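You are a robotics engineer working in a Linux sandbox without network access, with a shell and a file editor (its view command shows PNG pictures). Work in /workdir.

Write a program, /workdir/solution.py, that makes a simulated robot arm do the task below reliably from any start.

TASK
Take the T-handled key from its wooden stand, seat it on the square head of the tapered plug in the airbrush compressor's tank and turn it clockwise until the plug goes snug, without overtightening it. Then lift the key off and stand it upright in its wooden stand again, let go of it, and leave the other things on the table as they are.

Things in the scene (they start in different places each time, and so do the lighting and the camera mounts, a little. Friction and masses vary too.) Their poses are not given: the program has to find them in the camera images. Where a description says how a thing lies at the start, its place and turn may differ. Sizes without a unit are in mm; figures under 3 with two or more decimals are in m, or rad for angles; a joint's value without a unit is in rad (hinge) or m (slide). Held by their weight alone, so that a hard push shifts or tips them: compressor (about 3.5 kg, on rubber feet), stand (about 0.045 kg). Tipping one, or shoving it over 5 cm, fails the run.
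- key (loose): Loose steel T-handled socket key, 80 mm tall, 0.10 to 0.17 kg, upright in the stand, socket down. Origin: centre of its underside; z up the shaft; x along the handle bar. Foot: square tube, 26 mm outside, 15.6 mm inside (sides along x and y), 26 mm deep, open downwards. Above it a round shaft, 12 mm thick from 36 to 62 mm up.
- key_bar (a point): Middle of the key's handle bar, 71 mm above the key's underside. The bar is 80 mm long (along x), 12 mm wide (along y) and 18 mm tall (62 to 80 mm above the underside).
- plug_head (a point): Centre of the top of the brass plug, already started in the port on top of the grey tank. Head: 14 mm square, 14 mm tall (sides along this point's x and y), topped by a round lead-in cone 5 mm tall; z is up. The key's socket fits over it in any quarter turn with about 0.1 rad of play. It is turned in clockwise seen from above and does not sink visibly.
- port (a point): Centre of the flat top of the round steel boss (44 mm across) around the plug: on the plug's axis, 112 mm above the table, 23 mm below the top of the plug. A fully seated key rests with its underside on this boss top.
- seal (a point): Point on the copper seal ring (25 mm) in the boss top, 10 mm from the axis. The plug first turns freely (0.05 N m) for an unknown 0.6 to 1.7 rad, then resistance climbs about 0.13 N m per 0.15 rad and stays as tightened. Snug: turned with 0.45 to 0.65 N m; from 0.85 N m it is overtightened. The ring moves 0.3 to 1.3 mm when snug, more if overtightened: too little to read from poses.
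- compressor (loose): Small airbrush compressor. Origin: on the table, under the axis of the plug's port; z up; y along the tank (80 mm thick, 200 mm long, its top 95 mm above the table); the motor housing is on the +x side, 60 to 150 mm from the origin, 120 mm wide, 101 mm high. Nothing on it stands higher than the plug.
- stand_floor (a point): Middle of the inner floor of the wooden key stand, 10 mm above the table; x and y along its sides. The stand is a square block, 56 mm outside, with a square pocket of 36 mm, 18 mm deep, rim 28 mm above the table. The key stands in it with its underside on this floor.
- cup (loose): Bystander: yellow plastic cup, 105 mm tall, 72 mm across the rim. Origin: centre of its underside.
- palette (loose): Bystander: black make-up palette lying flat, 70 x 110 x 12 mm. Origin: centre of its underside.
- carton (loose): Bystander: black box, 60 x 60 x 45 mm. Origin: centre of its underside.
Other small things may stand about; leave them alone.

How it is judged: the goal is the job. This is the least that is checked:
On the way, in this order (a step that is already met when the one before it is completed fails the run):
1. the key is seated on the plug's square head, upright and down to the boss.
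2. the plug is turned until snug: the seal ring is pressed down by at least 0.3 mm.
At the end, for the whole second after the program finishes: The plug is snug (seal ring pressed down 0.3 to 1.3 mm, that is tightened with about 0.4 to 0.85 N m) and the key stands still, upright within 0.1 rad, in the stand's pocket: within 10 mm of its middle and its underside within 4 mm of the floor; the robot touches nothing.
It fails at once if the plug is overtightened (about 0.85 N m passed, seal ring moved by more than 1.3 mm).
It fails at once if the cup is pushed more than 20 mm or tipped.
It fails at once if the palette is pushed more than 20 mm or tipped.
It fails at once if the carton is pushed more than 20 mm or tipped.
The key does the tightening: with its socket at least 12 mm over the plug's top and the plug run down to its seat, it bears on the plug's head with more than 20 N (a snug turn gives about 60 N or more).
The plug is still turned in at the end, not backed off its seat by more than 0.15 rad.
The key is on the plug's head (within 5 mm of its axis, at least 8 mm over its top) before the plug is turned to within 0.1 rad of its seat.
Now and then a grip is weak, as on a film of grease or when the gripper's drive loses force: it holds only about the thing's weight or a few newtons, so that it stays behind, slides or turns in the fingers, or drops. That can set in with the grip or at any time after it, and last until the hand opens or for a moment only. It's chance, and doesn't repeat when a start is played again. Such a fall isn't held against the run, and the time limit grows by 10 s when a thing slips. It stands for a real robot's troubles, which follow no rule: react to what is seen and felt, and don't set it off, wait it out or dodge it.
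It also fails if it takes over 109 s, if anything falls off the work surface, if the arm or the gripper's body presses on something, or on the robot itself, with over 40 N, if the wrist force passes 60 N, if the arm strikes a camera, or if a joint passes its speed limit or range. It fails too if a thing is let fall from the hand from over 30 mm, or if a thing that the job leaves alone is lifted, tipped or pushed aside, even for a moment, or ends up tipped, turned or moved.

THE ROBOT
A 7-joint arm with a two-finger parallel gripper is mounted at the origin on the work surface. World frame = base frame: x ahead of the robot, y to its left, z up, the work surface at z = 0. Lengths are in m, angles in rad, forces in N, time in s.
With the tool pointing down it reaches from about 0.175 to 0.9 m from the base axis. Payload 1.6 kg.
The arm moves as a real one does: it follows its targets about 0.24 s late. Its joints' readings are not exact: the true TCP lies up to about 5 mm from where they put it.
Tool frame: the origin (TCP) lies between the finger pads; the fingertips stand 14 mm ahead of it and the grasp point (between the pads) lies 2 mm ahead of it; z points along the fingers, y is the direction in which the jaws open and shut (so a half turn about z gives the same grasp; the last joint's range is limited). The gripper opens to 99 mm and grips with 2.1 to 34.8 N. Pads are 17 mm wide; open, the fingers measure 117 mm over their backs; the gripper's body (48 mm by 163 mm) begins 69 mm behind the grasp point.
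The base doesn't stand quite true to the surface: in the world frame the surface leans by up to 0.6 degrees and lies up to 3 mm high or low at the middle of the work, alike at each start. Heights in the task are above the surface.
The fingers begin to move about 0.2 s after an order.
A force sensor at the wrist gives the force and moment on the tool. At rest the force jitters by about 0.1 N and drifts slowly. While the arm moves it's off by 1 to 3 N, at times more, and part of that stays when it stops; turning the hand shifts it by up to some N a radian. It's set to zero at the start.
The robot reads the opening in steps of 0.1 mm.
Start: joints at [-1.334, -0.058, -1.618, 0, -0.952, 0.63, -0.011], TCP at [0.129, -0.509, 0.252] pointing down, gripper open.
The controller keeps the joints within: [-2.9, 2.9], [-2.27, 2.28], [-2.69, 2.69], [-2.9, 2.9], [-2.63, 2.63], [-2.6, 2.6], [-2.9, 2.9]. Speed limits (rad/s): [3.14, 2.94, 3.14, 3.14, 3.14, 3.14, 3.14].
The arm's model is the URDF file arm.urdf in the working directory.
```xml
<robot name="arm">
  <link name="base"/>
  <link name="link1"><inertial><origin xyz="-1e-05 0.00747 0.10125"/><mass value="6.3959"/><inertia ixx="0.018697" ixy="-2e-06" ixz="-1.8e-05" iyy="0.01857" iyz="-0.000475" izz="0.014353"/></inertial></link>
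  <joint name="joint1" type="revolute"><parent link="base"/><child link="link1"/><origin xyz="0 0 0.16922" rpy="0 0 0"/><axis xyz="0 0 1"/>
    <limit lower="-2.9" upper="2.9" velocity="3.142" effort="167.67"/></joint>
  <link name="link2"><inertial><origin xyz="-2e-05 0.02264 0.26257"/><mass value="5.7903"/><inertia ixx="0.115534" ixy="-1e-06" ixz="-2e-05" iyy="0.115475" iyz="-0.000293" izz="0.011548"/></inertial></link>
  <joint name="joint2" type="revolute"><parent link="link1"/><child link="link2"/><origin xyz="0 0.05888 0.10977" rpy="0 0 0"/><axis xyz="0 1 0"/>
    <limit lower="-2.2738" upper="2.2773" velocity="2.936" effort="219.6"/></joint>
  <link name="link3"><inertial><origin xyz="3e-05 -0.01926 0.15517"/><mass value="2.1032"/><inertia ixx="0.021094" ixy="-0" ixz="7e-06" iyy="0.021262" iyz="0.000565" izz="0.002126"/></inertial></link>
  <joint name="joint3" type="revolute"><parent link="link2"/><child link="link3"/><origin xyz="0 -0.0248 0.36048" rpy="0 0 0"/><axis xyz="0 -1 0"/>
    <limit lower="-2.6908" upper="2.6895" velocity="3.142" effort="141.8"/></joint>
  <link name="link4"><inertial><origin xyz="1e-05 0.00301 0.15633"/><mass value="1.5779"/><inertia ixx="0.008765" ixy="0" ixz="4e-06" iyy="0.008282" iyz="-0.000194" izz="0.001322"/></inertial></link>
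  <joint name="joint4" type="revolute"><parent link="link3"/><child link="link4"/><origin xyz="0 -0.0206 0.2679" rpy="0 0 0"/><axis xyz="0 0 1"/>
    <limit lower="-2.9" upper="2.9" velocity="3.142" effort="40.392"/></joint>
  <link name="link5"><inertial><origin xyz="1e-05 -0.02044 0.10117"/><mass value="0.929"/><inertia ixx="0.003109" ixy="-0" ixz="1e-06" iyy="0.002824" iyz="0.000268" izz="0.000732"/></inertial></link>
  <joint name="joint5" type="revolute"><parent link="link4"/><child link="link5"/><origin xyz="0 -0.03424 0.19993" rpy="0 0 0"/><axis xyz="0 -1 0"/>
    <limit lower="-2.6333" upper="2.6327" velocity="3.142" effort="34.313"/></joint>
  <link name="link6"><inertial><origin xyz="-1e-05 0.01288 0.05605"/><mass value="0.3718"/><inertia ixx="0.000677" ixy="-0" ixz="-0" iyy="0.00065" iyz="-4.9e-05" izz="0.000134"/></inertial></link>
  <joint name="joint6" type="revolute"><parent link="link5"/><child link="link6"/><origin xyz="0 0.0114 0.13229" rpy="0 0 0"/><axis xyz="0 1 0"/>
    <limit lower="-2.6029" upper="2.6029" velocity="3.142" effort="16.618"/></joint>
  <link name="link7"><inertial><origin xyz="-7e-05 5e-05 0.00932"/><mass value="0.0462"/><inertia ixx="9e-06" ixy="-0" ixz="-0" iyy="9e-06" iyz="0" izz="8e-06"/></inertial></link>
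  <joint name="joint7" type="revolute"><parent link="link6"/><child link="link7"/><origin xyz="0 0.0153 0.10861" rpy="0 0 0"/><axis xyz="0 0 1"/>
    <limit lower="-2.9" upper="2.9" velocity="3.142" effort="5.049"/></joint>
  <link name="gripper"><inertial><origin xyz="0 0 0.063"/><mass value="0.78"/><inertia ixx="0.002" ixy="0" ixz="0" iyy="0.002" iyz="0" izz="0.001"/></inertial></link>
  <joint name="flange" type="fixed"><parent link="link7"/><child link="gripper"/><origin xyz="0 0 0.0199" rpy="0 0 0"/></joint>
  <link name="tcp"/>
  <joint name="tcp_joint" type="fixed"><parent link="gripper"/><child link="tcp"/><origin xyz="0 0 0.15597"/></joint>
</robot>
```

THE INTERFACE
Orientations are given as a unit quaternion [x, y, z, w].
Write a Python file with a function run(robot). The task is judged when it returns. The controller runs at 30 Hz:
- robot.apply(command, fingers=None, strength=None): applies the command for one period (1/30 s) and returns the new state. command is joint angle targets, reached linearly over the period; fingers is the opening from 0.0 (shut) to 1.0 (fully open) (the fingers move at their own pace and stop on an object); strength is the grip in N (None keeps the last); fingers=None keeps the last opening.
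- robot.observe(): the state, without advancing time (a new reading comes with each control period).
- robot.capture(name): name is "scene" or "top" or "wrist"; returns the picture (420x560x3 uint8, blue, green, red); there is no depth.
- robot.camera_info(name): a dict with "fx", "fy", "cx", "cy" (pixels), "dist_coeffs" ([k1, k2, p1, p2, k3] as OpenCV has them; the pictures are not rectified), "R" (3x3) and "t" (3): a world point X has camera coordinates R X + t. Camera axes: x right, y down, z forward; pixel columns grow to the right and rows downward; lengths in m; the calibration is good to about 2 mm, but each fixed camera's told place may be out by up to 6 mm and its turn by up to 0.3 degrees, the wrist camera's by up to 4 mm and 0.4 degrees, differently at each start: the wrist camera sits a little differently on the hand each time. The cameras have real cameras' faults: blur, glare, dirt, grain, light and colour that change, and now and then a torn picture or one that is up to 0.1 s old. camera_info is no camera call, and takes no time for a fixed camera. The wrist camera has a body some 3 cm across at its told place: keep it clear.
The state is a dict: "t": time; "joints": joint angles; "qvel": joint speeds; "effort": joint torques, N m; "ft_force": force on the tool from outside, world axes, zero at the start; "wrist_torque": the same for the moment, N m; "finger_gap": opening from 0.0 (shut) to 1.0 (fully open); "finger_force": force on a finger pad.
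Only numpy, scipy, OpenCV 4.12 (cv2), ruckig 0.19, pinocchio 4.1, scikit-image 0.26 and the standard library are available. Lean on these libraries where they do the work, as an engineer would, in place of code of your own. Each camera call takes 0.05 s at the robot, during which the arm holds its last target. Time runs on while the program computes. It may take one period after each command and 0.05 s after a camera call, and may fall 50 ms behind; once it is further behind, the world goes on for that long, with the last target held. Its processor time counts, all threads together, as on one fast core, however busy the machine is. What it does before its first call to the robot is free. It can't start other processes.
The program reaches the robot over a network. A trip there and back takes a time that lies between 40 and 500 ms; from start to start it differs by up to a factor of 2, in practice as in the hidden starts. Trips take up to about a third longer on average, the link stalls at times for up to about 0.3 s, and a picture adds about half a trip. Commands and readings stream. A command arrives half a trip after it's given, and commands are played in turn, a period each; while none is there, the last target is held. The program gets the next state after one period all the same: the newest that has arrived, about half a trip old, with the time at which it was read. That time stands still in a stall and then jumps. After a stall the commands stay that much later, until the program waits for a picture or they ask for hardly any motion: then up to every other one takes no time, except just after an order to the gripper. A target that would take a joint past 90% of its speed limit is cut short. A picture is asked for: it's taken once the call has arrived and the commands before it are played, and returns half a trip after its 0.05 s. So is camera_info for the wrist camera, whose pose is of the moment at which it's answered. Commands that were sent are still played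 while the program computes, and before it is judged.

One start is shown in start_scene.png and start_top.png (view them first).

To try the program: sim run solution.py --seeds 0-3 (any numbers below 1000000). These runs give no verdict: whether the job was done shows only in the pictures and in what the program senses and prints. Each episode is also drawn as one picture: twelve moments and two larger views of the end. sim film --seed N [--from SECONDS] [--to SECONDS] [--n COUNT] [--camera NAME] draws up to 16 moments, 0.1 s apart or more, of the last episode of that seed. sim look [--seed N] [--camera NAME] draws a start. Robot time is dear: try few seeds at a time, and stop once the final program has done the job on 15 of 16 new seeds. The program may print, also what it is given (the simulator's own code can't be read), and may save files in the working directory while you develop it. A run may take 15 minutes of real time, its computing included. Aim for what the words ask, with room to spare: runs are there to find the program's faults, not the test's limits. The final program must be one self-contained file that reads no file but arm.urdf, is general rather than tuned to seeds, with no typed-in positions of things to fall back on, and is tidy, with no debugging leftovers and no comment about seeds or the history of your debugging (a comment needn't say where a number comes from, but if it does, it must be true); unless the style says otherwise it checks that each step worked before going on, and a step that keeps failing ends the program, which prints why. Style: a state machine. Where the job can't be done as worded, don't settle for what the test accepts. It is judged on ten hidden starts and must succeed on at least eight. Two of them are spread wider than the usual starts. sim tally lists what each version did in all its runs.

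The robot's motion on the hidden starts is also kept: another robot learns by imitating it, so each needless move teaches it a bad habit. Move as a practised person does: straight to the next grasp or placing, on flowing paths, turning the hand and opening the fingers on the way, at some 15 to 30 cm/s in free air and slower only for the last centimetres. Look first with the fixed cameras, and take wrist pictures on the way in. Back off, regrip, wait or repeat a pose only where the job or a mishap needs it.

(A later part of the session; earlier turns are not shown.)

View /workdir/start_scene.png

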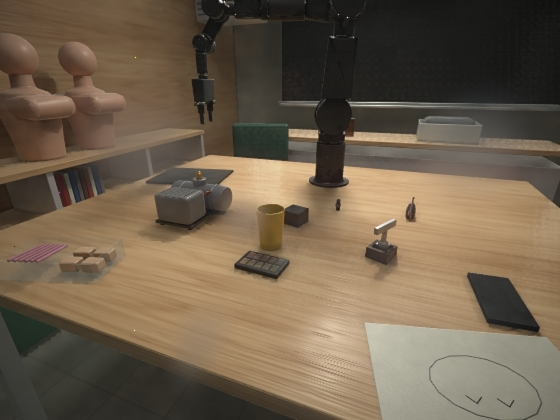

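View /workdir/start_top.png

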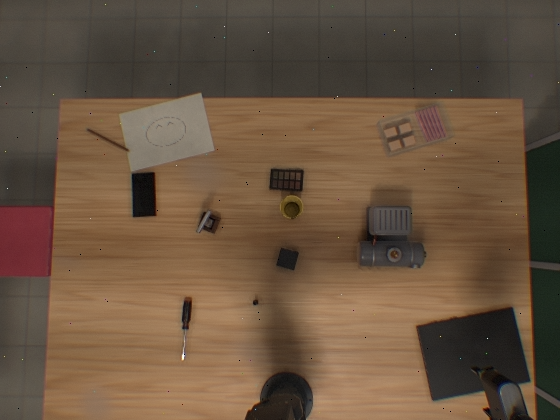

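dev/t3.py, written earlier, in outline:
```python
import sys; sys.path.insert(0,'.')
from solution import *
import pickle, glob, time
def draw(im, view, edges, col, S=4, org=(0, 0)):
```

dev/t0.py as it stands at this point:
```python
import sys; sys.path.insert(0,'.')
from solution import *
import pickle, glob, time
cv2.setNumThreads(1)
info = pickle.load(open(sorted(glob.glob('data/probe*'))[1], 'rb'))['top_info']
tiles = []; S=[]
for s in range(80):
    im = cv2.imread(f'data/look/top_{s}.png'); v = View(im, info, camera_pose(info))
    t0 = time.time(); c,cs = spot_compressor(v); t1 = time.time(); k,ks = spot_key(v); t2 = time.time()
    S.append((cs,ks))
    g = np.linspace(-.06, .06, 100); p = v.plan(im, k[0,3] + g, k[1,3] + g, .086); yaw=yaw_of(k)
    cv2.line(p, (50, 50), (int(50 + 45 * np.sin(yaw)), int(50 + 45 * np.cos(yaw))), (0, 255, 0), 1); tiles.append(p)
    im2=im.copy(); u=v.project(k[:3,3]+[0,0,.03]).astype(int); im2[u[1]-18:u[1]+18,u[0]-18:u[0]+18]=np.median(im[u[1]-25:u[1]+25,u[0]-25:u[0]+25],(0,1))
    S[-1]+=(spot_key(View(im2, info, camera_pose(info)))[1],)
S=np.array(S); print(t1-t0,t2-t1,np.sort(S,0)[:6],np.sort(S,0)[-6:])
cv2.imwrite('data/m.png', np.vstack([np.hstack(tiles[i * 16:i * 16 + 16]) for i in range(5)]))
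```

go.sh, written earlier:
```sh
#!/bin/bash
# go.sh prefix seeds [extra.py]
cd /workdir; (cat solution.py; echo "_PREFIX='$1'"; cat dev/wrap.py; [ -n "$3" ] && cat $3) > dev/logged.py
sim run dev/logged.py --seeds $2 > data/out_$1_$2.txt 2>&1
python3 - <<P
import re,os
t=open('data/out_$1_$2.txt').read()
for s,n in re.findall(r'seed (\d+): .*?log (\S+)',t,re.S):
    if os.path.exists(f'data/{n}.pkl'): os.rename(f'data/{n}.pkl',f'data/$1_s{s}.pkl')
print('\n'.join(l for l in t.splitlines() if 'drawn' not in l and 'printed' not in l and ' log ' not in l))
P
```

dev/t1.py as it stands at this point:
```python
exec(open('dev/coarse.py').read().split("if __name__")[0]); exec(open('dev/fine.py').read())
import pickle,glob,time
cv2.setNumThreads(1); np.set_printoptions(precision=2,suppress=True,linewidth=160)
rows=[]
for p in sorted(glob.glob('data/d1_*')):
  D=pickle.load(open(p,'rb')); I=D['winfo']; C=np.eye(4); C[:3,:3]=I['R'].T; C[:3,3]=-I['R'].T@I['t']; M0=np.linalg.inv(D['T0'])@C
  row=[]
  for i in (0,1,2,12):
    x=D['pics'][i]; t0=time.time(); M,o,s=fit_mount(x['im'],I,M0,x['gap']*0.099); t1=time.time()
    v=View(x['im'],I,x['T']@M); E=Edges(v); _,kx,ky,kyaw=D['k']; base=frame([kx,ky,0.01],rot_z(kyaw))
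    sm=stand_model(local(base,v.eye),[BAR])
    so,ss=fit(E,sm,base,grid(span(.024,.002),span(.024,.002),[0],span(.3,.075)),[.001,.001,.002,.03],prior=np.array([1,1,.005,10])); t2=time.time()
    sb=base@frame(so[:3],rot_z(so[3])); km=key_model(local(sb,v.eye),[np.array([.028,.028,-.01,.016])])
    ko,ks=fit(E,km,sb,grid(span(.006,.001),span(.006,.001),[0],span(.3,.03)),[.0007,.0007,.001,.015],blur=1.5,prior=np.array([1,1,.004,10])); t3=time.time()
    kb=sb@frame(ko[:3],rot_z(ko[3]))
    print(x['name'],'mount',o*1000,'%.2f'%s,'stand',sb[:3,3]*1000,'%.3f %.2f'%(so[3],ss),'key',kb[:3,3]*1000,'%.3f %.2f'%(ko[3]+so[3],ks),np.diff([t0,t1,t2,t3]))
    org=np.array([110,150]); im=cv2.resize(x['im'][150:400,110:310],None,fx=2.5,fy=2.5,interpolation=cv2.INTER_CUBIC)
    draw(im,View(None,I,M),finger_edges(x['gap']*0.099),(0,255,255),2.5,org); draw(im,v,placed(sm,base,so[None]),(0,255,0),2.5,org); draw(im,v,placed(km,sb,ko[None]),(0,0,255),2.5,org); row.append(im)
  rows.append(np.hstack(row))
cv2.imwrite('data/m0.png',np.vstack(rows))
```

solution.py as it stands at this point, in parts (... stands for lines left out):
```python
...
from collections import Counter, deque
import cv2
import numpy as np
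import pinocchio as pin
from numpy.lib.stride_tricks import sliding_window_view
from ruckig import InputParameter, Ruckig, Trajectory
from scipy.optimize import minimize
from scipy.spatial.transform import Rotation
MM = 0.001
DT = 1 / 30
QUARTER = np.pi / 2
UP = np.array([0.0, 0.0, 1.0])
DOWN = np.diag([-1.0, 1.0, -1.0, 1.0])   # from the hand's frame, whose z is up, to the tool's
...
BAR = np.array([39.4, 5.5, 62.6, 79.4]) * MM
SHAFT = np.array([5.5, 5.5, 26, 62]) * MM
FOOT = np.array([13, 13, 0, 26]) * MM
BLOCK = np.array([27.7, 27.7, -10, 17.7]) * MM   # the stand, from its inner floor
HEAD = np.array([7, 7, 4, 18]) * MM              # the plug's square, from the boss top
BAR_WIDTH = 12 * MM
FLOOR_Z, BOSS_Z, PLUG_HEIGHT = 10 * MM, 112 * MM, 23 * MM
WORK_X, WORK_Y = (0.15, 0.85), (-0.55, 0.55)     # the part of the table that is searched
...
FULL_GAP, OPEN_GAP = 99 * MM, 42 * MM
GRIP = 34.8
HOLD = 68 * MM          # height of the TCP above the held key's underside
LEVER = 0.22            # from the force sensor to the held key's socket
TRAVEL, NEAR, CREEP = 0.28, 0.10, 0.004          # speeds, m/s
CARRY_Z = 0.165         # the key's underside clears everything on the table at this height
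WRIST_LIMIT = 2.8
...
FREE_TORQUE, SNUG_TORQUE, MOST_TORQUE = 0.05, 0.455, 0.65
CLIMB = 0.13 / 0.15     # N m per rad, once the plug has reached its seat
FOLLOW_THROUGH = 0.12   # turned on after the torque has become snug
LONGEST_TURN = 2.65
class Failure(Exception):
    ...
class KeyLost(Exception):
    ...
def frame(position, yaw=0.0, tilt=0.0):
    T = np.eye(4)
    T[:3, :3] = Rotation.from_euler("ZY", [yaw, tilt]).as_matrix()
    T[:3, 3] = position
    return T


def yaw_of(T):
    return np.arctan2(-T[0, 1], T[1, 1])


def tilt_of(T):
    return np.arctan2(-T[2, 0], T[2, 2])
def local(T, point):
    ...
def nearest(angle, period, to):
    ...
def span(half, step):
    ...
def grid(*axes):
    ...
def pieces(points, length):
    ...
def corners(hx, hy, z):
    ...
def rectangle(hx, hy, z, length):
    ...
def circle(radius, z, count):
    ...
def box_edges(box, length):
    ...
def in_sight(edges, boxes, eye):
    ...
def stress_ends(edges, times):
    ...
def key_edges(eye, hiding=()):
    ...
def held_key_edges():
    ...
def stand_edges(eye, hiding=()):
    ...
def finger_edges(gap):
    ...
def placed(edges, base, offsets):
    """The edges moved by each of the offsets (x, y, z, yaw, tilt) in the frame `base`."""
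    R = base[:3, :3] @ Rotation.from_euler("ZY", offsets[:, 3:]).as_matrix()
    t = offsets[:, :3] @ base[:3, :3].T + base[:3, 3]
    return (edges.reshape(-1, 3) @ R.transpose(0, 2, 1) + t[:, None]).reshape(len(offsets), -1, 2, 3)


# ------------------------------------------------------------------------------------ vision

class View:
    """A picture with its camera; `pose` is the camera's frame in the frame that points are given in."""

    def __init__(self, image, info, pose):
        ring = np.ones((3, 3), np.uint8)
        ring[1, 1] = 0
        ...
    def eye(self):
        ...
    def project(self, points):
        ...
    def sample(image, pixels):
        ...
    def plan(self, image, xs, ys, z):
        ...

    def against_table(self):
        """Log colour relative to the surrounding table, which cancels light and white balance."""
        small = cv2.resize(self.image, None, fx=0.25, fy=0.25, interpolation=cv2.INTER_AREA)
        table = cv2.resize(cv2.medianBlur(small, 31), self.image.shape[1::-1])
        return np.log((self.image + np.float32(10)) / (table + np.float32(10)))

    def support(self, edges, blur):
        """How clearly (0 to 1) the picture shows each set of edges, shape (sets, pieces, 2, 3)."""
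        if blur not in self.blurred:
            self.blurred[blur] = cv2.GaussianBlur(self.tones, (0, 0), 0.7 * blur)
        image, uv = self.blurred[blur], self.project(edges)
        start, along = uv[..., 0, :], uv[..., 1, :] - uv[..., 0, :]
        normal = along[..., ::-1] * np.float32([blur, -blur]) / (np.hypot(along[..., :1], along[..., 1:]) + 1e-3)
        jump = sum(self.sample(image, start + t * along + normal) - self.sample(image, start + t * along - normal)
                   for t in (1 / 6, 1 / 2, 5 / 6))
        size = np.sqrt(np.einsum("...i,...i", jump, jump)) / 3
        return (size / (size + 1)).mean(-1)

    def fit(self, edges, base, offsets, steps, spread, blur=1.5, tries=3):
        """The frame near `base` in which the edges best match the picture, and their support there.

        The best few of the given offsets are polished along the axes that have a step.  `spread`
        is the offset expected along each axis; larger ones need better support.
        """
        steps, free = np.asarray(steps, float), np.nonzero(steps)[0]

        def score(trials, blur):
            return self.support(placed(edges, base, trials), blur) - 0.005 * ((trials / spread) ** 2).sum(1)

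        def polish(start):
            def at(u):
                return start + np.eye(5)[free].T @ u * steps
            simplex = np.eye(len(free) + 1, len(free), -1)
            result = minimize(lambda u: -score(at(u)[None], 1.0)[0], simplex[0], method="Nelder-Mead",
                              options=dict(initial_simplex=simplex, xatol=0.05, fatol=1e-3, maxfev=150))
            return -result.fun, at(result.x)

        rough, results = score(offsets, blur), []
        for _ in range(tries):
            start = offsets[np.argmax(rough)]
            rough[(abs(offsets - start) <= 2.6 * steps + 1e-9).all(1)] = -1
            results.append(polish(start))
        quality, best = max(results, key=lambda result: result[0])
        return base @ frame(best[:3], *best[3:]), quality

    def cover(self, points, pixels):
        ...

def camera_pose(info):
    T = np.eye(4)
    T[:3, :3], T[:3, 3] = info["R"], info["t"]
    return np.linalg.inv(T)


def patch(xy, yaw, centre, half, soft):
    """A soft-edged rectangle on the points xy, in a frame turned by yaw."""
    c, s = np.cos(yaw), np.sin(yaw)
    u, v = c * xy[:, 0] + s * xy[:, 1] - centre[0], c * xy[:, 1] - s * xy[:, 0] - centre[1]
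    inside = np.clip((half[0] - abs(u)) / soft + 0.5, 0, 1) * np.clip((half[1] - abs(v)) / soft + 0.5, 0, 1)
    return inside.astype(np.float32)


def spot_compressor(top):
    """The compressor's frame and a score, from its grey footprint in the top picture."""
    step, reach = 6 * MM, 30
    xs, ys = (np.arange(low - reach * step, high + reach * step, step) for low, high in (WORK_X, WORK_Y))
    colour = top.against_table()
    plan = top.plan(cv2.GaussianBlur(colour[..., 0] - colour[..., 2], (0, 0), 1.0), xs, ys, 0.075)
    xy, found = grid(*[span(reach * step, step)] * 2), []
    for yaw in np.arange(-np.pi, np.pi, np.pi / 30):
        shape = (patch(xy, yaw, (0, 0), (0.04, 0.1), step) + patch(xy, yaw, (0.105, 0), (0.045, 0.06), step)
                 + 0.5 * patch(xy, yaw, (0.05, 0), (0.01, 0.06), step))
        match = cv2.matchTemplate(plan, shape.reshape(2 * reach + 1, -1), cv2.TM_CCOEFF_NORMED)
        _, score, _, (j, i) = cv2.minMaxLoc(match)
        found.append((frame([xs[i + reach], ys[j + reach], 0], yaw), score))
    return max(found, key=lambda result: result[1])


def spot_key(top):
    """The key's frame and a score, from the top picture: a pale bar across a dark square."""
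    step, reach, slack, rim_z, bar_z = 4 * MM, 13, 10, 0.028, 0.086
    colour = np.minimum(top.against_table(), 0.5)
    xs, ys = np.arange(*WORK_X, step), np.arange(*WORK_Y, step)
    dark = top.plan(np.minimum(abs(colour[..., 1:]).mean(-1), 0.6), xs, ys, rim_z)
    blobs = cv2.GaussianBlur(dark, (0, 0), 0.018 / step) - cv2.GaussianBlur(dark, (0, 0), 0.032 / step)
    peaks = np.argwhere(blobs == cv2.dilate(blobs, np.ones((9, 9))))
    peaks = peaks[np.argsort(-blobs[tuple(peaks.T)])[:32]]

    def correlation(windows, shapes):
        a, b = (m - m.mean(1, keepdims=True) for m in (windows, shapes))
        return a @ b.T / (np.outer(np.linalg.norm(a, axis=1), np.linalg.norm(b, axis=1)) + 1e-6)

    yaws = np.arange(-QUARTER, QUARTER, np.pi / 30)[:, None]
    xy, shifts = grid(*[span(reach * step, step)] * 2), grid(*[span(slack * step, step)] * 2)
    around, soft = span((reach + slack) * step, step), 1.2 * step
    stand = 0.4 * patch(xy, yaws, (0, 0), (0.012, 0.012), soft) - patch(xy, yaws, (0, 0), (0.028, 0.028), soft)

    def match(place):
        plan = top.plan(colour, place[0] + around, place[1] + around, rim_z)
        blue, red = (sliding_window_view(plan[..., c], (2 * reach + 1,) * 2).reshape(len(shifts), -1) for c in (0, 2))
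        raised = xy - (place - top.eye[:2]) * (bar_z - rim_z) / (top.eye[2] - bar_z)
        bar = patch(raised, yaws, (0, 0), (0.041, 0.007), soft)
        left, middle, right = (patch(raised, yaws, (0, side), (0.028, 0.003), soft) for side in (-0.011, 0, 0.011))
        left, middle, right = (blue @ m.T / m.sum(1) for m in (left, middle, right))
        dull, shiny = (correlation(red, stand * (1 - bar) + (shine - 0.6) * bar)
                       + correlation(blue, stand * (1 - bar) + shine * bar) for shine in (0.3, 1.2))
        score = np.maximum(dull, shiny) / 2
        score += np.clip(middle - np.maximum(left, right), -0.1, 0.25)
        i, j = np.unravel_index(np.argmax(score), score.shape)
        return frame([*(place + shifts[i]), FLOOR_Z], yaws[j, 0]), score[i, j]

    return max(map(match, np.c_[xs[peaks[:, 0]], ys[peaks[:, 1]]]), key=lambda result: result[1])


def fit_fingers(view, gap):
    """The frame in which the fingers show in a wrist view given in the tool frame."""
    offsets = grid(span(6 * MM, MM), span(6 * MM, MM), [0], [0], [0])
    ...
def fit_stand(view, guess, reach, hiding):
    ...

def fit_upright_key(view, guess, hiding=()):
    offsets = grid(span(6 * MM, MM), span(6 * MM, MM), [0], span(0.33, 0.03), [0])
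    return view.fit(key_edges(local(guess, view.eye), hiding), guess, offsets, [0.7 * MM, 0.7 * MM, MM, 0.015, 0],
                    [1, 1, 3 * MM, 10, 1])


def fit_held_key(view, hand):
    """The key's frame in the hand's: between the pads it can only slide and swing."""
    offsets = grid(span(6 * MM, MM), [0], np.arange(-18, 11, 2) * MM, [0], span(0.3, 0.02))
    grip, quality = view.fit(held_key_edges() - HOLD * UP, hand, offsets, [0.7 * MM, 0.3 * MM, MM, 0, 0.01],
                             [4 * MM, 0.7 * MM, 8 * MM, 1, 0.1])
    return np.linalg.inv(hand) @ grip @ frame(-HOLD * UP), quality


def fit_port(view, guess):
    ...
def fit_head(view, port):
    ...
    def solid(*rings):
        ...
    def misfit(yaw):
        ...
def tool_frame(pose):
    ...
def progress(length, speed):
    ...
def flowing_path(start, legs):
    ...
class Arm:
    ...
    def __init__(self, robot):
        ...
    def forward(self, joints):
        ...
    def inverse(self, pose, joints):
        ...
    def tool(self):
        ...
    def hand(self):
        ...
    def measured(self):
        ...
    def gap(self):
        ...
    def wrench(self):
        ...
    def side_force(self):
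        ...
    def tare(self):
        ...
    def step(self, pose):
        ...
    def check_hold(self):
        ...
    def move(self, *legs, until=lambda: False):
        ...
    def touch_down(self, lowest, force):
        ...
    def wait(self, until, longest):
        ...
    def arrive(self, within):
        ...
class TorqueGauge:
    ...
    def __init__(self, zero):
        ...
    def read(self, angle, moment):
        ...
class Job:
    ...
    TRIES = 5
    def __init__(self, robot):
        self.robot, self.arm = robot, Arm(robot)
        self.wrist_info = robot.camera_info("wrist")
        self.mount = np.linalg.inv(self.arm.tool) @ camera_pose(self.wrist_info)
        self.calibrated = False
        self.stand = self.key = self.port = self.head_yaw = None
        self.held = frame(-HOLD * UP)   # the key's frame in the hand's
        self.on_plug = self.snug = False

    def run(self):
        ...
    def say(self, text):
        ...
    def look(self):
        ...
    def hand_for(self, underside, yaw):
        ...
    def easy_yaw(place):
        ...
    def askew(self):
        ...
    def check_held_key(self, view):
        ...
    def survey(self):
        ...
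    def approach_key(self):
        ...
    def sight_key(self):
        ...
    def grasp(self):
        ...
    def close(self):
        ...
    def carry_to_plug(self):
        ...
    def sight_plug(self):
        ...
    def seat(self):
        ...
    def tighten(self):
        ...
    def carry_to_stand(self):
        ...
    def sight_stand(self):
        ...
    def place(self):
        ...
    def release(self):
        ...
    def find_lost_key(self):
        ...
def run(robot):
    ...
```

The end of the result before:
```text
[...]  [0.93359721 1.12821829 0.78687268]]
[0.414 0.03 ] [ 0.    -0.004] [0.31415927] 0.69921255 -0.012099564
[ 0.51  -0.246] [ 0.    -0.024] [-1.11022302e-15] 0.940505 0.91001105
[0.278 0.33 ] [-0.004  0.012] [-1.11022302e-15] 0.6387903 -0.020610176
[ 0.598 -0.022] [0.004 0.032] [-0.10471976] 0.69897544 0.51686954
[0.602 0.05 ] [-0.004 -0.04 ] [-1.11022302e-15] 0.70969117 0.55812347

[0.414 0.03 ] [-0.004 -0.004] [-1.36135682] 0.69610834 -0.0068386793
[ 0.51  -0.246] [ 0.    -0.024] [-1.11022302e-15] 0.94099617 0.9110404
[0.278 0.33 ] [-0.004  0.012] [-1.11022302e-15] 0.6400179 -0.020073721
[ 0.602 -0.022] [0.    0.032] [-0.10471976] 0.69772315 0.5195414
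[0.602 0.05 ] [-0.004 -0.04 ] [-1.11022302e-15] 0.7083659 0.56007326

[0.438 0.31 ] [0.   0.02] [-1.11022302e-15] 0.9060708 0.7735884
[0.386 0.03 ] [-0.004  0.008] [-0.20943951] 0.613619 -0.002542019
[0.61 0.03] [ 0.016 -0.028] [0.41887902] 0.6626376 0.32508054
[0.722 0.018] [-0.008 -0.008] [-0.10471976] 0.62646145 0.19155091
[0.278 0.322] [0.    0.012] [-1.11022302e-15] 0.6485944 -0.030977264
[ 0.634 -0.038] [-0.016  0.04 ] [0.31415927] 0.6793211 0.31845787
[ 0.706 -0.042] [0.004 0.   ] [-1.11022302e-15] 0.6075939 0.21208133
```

```bash
cd /workdir; cat > dev/inj_drop.py <<'E'
import random as _rnd
_ap = _R.apply
_inj = dict(n=0, at=_rnd.SystemRandom().randint(12, 75))
def _apply(s, q, f=None, g=None):
    if _LOG['tag'] == 'carry_to_plug' and 'done' not in _inj:
        _inj['n'] += 1
        if _inj['n'] == _inj['at']: print('INJECT drop at tick', _inj['at'])
        if _inj['at'] <= _inj['n'] < _inj['at'] + 5: f = 0.135
    return _ap(s, q, f, g)
_R.apply = _apply
def _find(self):
    self.arm.holding = False; self.arm.opening = OPEN_GAP; self.arm.wait(lambda: False, 1.5); self.look(); self.robot.capture('top'); raise Failure('lost')
_find.__name__ = 'find_lost_key'
Job.find_lost_key = _find
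E
dev/go.sh c 21-30 dev/inj_drop.py | grep -E "seed|INJ|Stop|peaks|find"; python3 - <<'E'
import pickle,cv2,numpy as np,glob
T=[]
for f in sorted(glob.glob('/workdir/data/c_s*')):
    P=pickle.load(open(f,'rb'))['pics']
    if P[-1]['cam']=='top': T.append(np.vstack([cv2.resize(P[-2]['im'],(420,315)),cv2.resize(P[-1]['im'][120:330,150:430],(420,315))]))
T+=[T[0]*0]*(-len(T)%5)
cv2.imwrite('/workdir/data/m.png',np.vstack([np.hstack(T[i:i+5]) for i in range(0,len(T),5)]))
E
```

View /workdir/data/m.png

```text
seed 21: ran (14.31 s, 0.39 s of it while the program computed)
  peaks (forces smoothed over 0.04 s; joint_speed as a share of its limit): {'wrist_N': 2.16, 'joint_speed': 0.31}
    INJECT drop at tick 75
     10.8 s  find_lost_key
    Stopped: lost.
seed 22: ran (13.57 s, 0.45 s of it while the program computed)
  peaks (forces smoothed over 0.04 s; joint_speed as a share of its limit): {'wrist_N': 2.22, 'joint_speed': 0.18}
    INJECT drop at tick 65
      9.9 s  find_lost_key
    Stopped: lost.
seed 23: ran (14.05 s, 0.42 s of it while the program computed)
  peaks (forces smoothed over 0.04 s; joint_speed as a share of its limit): {'wrist_N': 2.23, 'joint_speed': 0.28}
    INJECT drop at tick 71
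     10.7 s  find_lost_key
    Stopped: lost.
seed 24: ran (13.12 s, 0.39 s of it while the program computed)
  peaks (forces smoothed over 0.04 s; joint_speed as a share of its limit): {'wrist_N': 2.12, 'joint_speed': 0.19}
    INJECT drop at tick 66
      9.5 s  find_lost_key
    Stopped: lost.
seed 25: ran (13.75 s, 0.44 s of it while the program computed)
  peaks (forces smoothed over 0.04 s; joint_speed as a share of its limit): {'wrist_N': 2.15, 'joint_speed': 0.31}
    INJECT drop at tick 70
     10.3 s  find_lost_key
    Stopped: lost.
seed 26: ran (14.1 s, 0.4 s of it while the program computed)
  peaks (forces smoothed over 0.04 s; joint_speed as a share of its limit): {'wrist_N': 2.09, 'joint_speed': 0.29}
    INJECT drop at tick 67
     10.3 s  find_lost_key
    Stopped: lost.
seed 27: ran (12.64 s, 0.45 s of it while the program computed)
  peaks (forces smoothed over 0.04 s; joint_speed as a share of its limit): {'wrist_N': 1.69, 'joint_speed': 0.2}
    INJECT drop at tick 62
      9.1 s  find_lost_key
    Stopped: lost.
seed 28: ran (12.67 s, 0.42 s of it while the program computed)
  peaks (forces smoothed over 0.04 s; joint_speed as a share of its limit): {'wrist_N': 1.97, 'joint_speed': 0.25}
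    INJECT drop at tick 18
      9.2 s  find_lost_key
    Stopped: lost.
seed 29: ran (11.83 s, 0.42 s of it while the program computed)
  peaks (forces smoothed over 0.04 s; joint_speed as a share of its limit): {'wrist_N': 2.01, 'joint_speed': 0.27}
    INJECT drop at tick 13
      8.2 s  find_lost_key
    Stopped: lost.
seed 30: ran (12.43 s, 0.38 s of it while the program computed)
  peaks (forces smoothed over 0.04 s; joint_speed as a share of its limit): {'wrist_N': 2.21, 'joint_speed': 0.27}
    INJECT drop at tick 28
      9.0 s  find_lost_key
    Stopped: lost.
```

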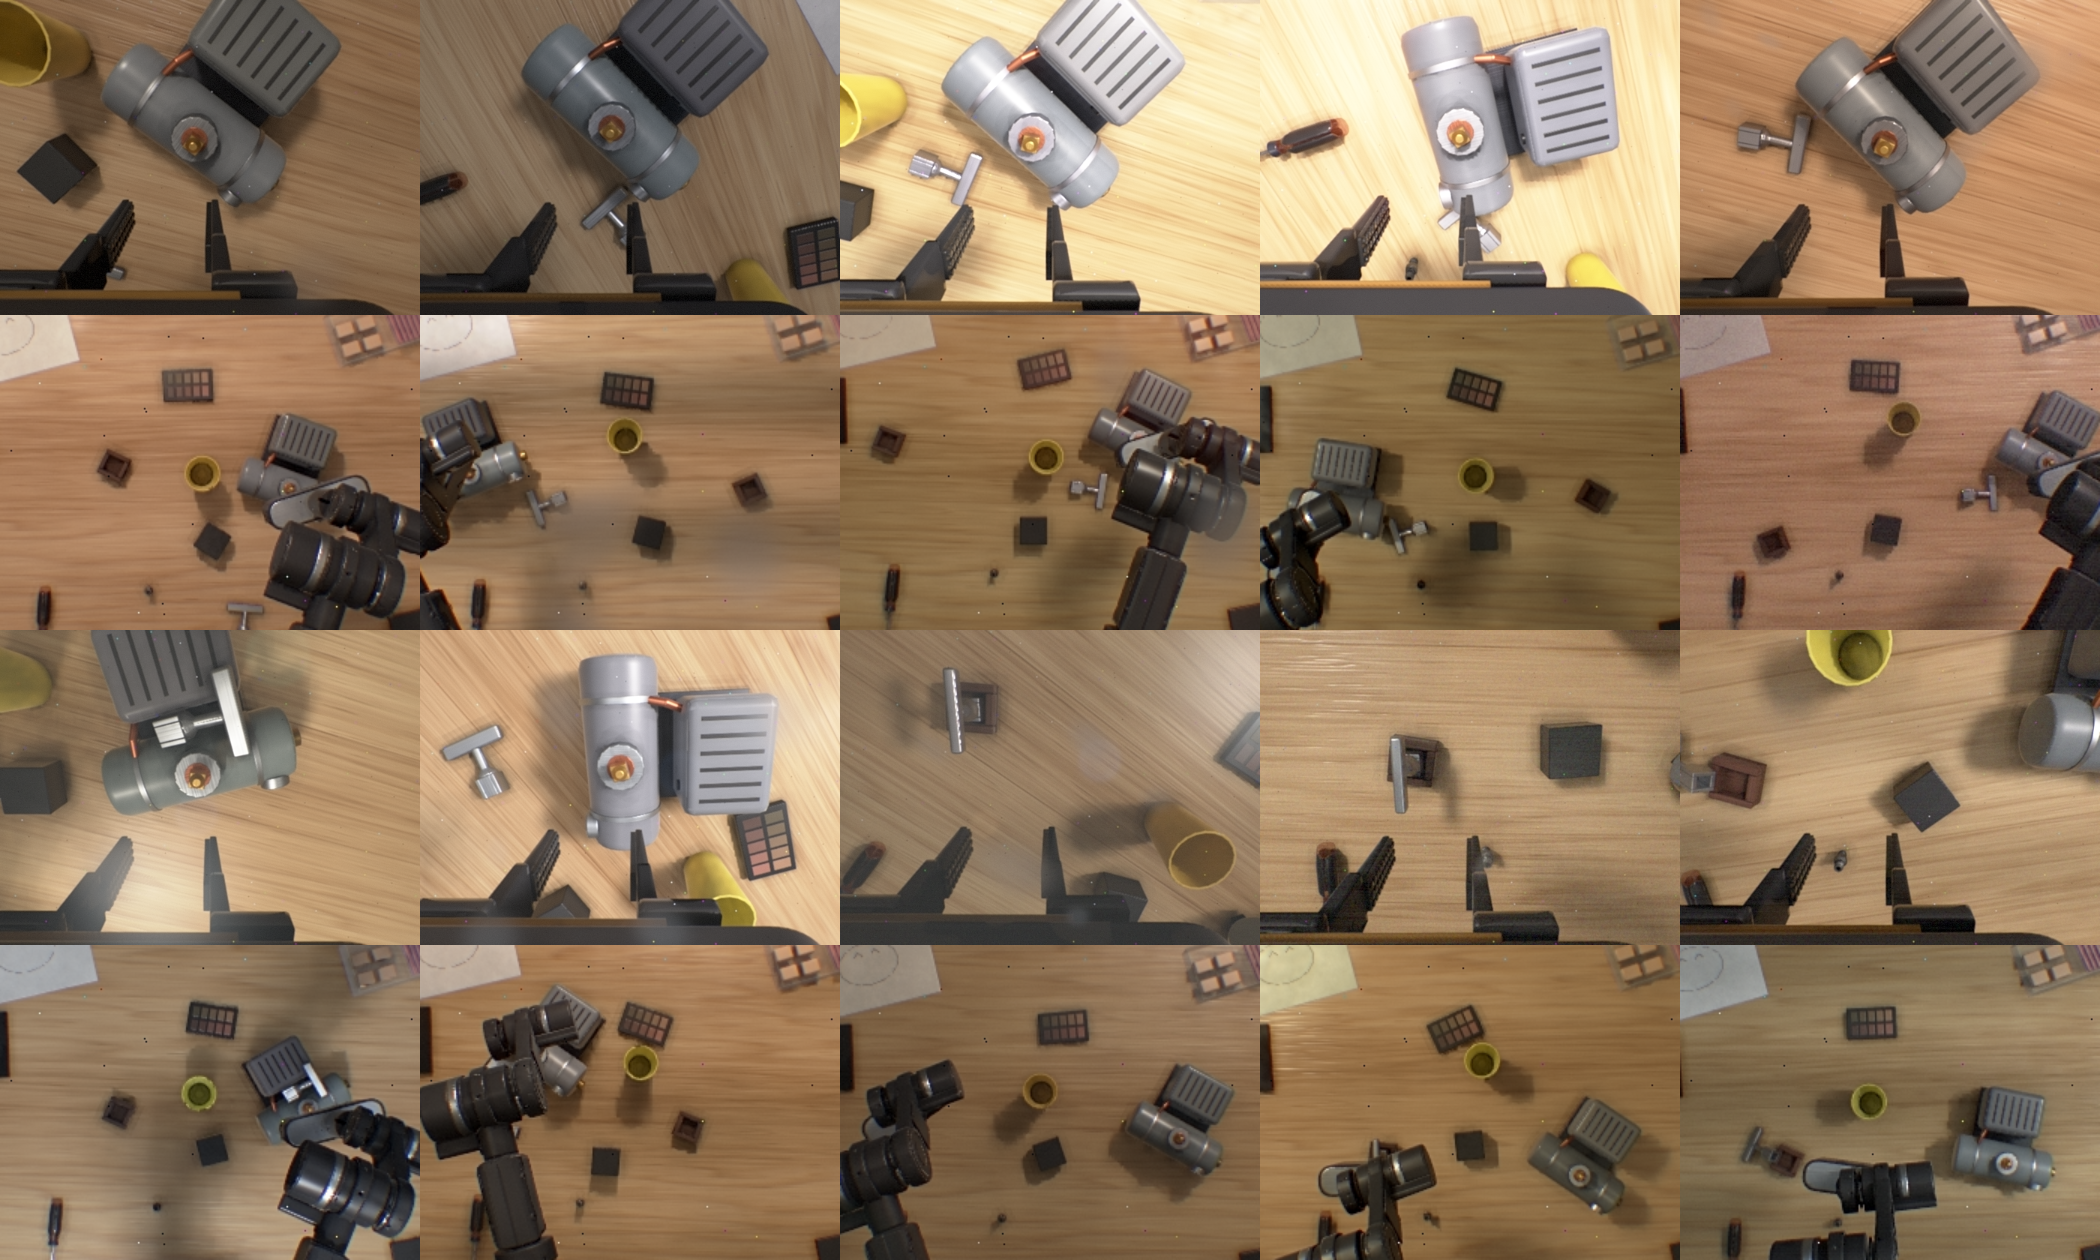

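```bash
cd /workdir; python3 - <<'E'
s=open('solution.py').read()
# ---- shared footprint matcher, lying key, obstacle map
a=s.index("def spot_compressor"); b=s.index("def spot_key")
s=s[:a]+'''def spot_grey(view, parts, z, step, reach, yaw_count):
    """The frame and score of the best match for a grey footprint of rectangles (centre, half sizes)."""
    xs, ys = (np.arange(low - reach * step, high + reach * step, step) for low, high in (WORK_X, WORK_Y))
    plan = view.plan(cv2.GaussianBlur(view.greyness(), (0, 0), 0.8), xs, ys, z)
    xy, found = grid(*[span(reach * step, step)] * 2), []
    for yaw in np.linspace(-np.pi, np.pi, yaw_count, endpoint=False):
        shape = np.max([patch(xy, yaw, *part, step) for part in parts], 0).reshape(2 * reach + 1, -1)
        _, score, _, (j, i) = cv2.minMaxLoc(cv2.matchTemplate(plan, shape, cv2.TM_CCOEFF_NORMED))
        found.append((frame([xs[i + reach], ys[j + reach], 0], yaw), score))
    return best_of(found)


def spot_compressor(top):
    tank, motor = ((0, 0), (0.04, 0.1)), ((0.1, 0), (0.05, 0.06))
    return spot_grey(top, [tank, motor], 0.075, 6 * MM, 30, 60)


def spot_lying_key(view):
    """The frame on the table under the bar of a key that lies flat, with x from its foot to its bar."""
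    bar, shaft, foot = ((0.025, 0), (0.009, 0.04)), ((0, 0), (0.02, 0.006)), ((-0.03, 0), (0.016, 0.013))
    middle, score = spot_grey(view, [bar, shaft, foot], 0.012, 3 * MM, 18, 48)
    return middle @ frame([0.025, 0, 0]), score


'''+s[b:]
s=s.replace('''def patch(''','''def best_of(results):
    """The (thing, score) pair with the highest score."""
    return max(results, key=lambda result: result[1])


def patch(''')
s=s.replace("return max(map(match, np.c_[xs[peaks[:, 0]], ys[peaks[:, 1]]]), key=lambda result: result[1])","return best_of(map(match, np.c_[xs[peaks[:, 0]], ys[peaks[:, 1]]]))")
s=s.replace("return -result.fun, at(result.x)","return at(result.x), -result.fun").replace("quality, best = max(results, key=lambda result: result[0])","best, quality = best_of(results)")
s=s.replace('''    def support(self''','''    def greyness(self):
        """Above zero where a thing is less yellow than the wood that fills most of the picture."""
        grey = np.log((self.image[..., 0] + np.float32(10)) / (self.image[..., 2] + np.float32(10)))
        return grey - np.median(grey)

    def support(self''')
s=s.replace('''def fit_held_key(''','''def fit_lying_key(view, guess):
    edges = key_edges(local(guess @ LYING, view.eye)) @ LYING[:3, :3].T + LYING[:3, 3]
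    offsets = grid(span(20 * MM, 2 * MM), span(20 * MM, 2 * MM), [0], span(0.24, 0.04), [0])
    return view.fit(edges, guess, offsets, [MM, MM, MM, 0.02, 0], [1, 1, 3 * MM, 10, 1], blur=2.5)


def fit_held_key(''')
s=s.replace('''def yaw_of(''','''def yaw_of(''',1)
s=s.replace('''# ------------------------------------------------------------------------------------ vision
''','''# A key lying flat rests on its foot and its bar, so its shaft slopes.  This is its frame, seen from
# the point of the table under the bar, with x from foot to bar.
SLOPE = 0.134
LYING = frame(6.9 * MM * UP, 0, QUARTER + SLOPE) @ frame(-71 * MM * UP, QUARTER)


# ------------------------------------------------------------------------------------ vision
''')
open('solution.py','w').write(s)
E
cat > dev/t4.py <<'E'
import sys; sys.path.insert(0,'.'); sys.path.insert(0,'dev')
from solution import *
from t3 import draw
import pickle,glob,time
np.set_printoptions(precision=3,suppress=True)
T=[]
for f in sorted(glob.glob('data/c_s*')):
    D=pickle.load(open(f,'rb')); w,t=D['pics'][-2:]
    vs=[View(w['im'],D['wrist_info'],w['T']@w['vars']['mount']),View(t['im'],D['top_info'],camera_pose(D['top_info'])),View(D['pics'][0]['im'],D['top_info'],camera_pose(D['top_info']))]
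    t0=time.time(); r=[spot_lying_key(v) for v in vs]; t1=time.time()
    g=r[0][0].copy(); g[2,3]=w['vars']['stand'][2,3]-0.01; L,q=fit_lying_key(vs[0],g)
    st,sq=fit_stand(vs[0],w['vars']['stand'],0.026,[BAR]); k,kq=fit_upright_key(vs[0],st,[BLOCK])
    print(f,[(x[:2,3],round(yaw_of(x),2),round(s,2)) for x,s in r],'fit %.2f z %.4f'%(q,L[2,3]-g[2,3]),'stand %.2f key %.2f'%(sq,kq),'%.2f'%((t1-t0)/3))
    e=placed(key_edges(local(L@LYING,vs[0].eye)),L@LYING,np.zeros((1,5))); u=np.clip(vs[0].project(L[:3,3]).astype(int)-70,0,[420,280])
    im=cv2.resize(w['im'][u[1]:u[1]+140,u[0]:u[0]+140],None,fx=3,fy=3,interpolation=cv2.INTER_CUBIC); draw(im,vs[0],e,(0,0,255),3,u); T.append(im)
cv2.imwrite('data/m0.png',np.vstack([np.hstack(T[i:i+5]) for i in range(0,len(T),5)]))
E
python3 dev/t4.py; python3 dev/t0.py
```

View /workdir/data/m0.png

```text
data/c_s21.pkl [(array([ 0.299, -0.295]), np.float64(-2.62), 0.53), (array([ 0.271, -0.097]), np.float64(-0.13), 0.91), (array([0.553, 0.201]), np.float64(2.75), 0.58)] fit 0.36 z 0.0005 stand 0.09 key 0.08 0.09
data/c_s22.pkl [(array([0.473, 0.205]), np.float64(1.96), 0.67), (array([0.473, 0.202]), np.float64(1.96), 0.79), (array([ 0.478, -0.281]), np.float64(-2.75), 0.62)] fit 0.40 z -0.0006 stand 0.11 key 0.13 0.09
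data/c_s23.pkl [(array([ 0.495, -0.134]), np.float64(-1.7), 0.84), (array([ 0.495, -0.134]), np.float64(-1.7), 0.92), (array([0.603, 0.506]), np.float64(-2.88), 0.66)] fit 0.49 z -0.0014 stand 0.04 key 0.04 0.09
data/c_s24.pkl [(array([0.283, 0.407]), np.float64(-0.0), 0.54), (array([0.411, 0.167]), np.float64(1.83), 0.79), (array([ 0.538, -0.286]), np.float64(-0.52), 0.55)] fit 0.12 z 0.0000 stand 0.12 key 0.10 0.09
data/c_s25.pkl [(array([ 0.483, -0.245]), np.float64(-1.44), 0.86), (array([ 0.48 , -0.242]), np.float64(-1.44), 0.89), (array([0.339, 0.248]), np.float64(-2.88), 0.59)] fit 0.46 z -0.0012 stand 0.16 key 0.10 0.09
data/c_s26.pkl [(array([ 0.289, -0.319]), np.float64(-2.49), 0.51), (array([0.226, 0.354]), np.float64(2.75), 0.6), (array([0.226, 0.354]), np.float64(2.75), 0.6)] fit 0.28 z -0.0001 stand 0.09 key 0.13 0.10
data/c_s27.pkl [(array([0.48 , 0.308]), np.float64(1.31), 0.9), (array([0.525, 0.372]), np.float64(1.7), 0.56), (array([ 0.486, -0.142]), np.float64(1.31), 0.64)] fit 0.48 z -0.0021 stand 0.09 key 0.08 0.09
data/c_s28.pkl [(array([0.552, 0.331]), np.float64(2.23), 0.6), (array([0.729, 0.021]), np.float64(1.7), 0.54), (array([0.212, 0.347]), np.float64(3.01), 0.63)] fit 0.31 z -0.0005 stand 0.35 key 0.48 0.09
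data/c_s29.pkl [(array([0.429, 0.216]), np.float64(1.57), 0.61), (array([0.198, 0.364]), np.float64(-1.44), 0.58), (array([0.407, 0.212]), np.float64(3.01), 0.62)] fit 0.32 z -0.0002 stand 0.49 key 0.53 0.09
data/c_s30.pkl [(array([0.489, 0.298]), np.float64(0.92), 0.57), (array([0.475, 0.285]), np.float64(1.05), 0.84), (array([0.403, 0.234]), np.float64(2.75), 0.68)] fit 0.22 z 0.0010 stand 0.47 key 0.22 0.09
0.038341522216796875 0.18263530731201172 [[0.72265655 0.87994027 0.61346197]
 [0.7453317  0.88825655 0.64207762]
 [0.76903892 0.90785217 0.64234495]
 [0.77257055 0.9085331  0.64775407]
 [0.77725244 0.91078758 0.6535877 ]
 [0.78050697 0.92108446 0.66488206]] [[0.91540152 1.1103785  0.75667554]
 [0.91841722 1.11230159 0.77175105]
 [0.92000932 1.1204592  0.77596599]
 [0.92516166 1.12432683 0.78271115]
 [0.92518699 1.1252476  0.785164  ]
 [0.92750776 1.12821829 0.78687268]]
```

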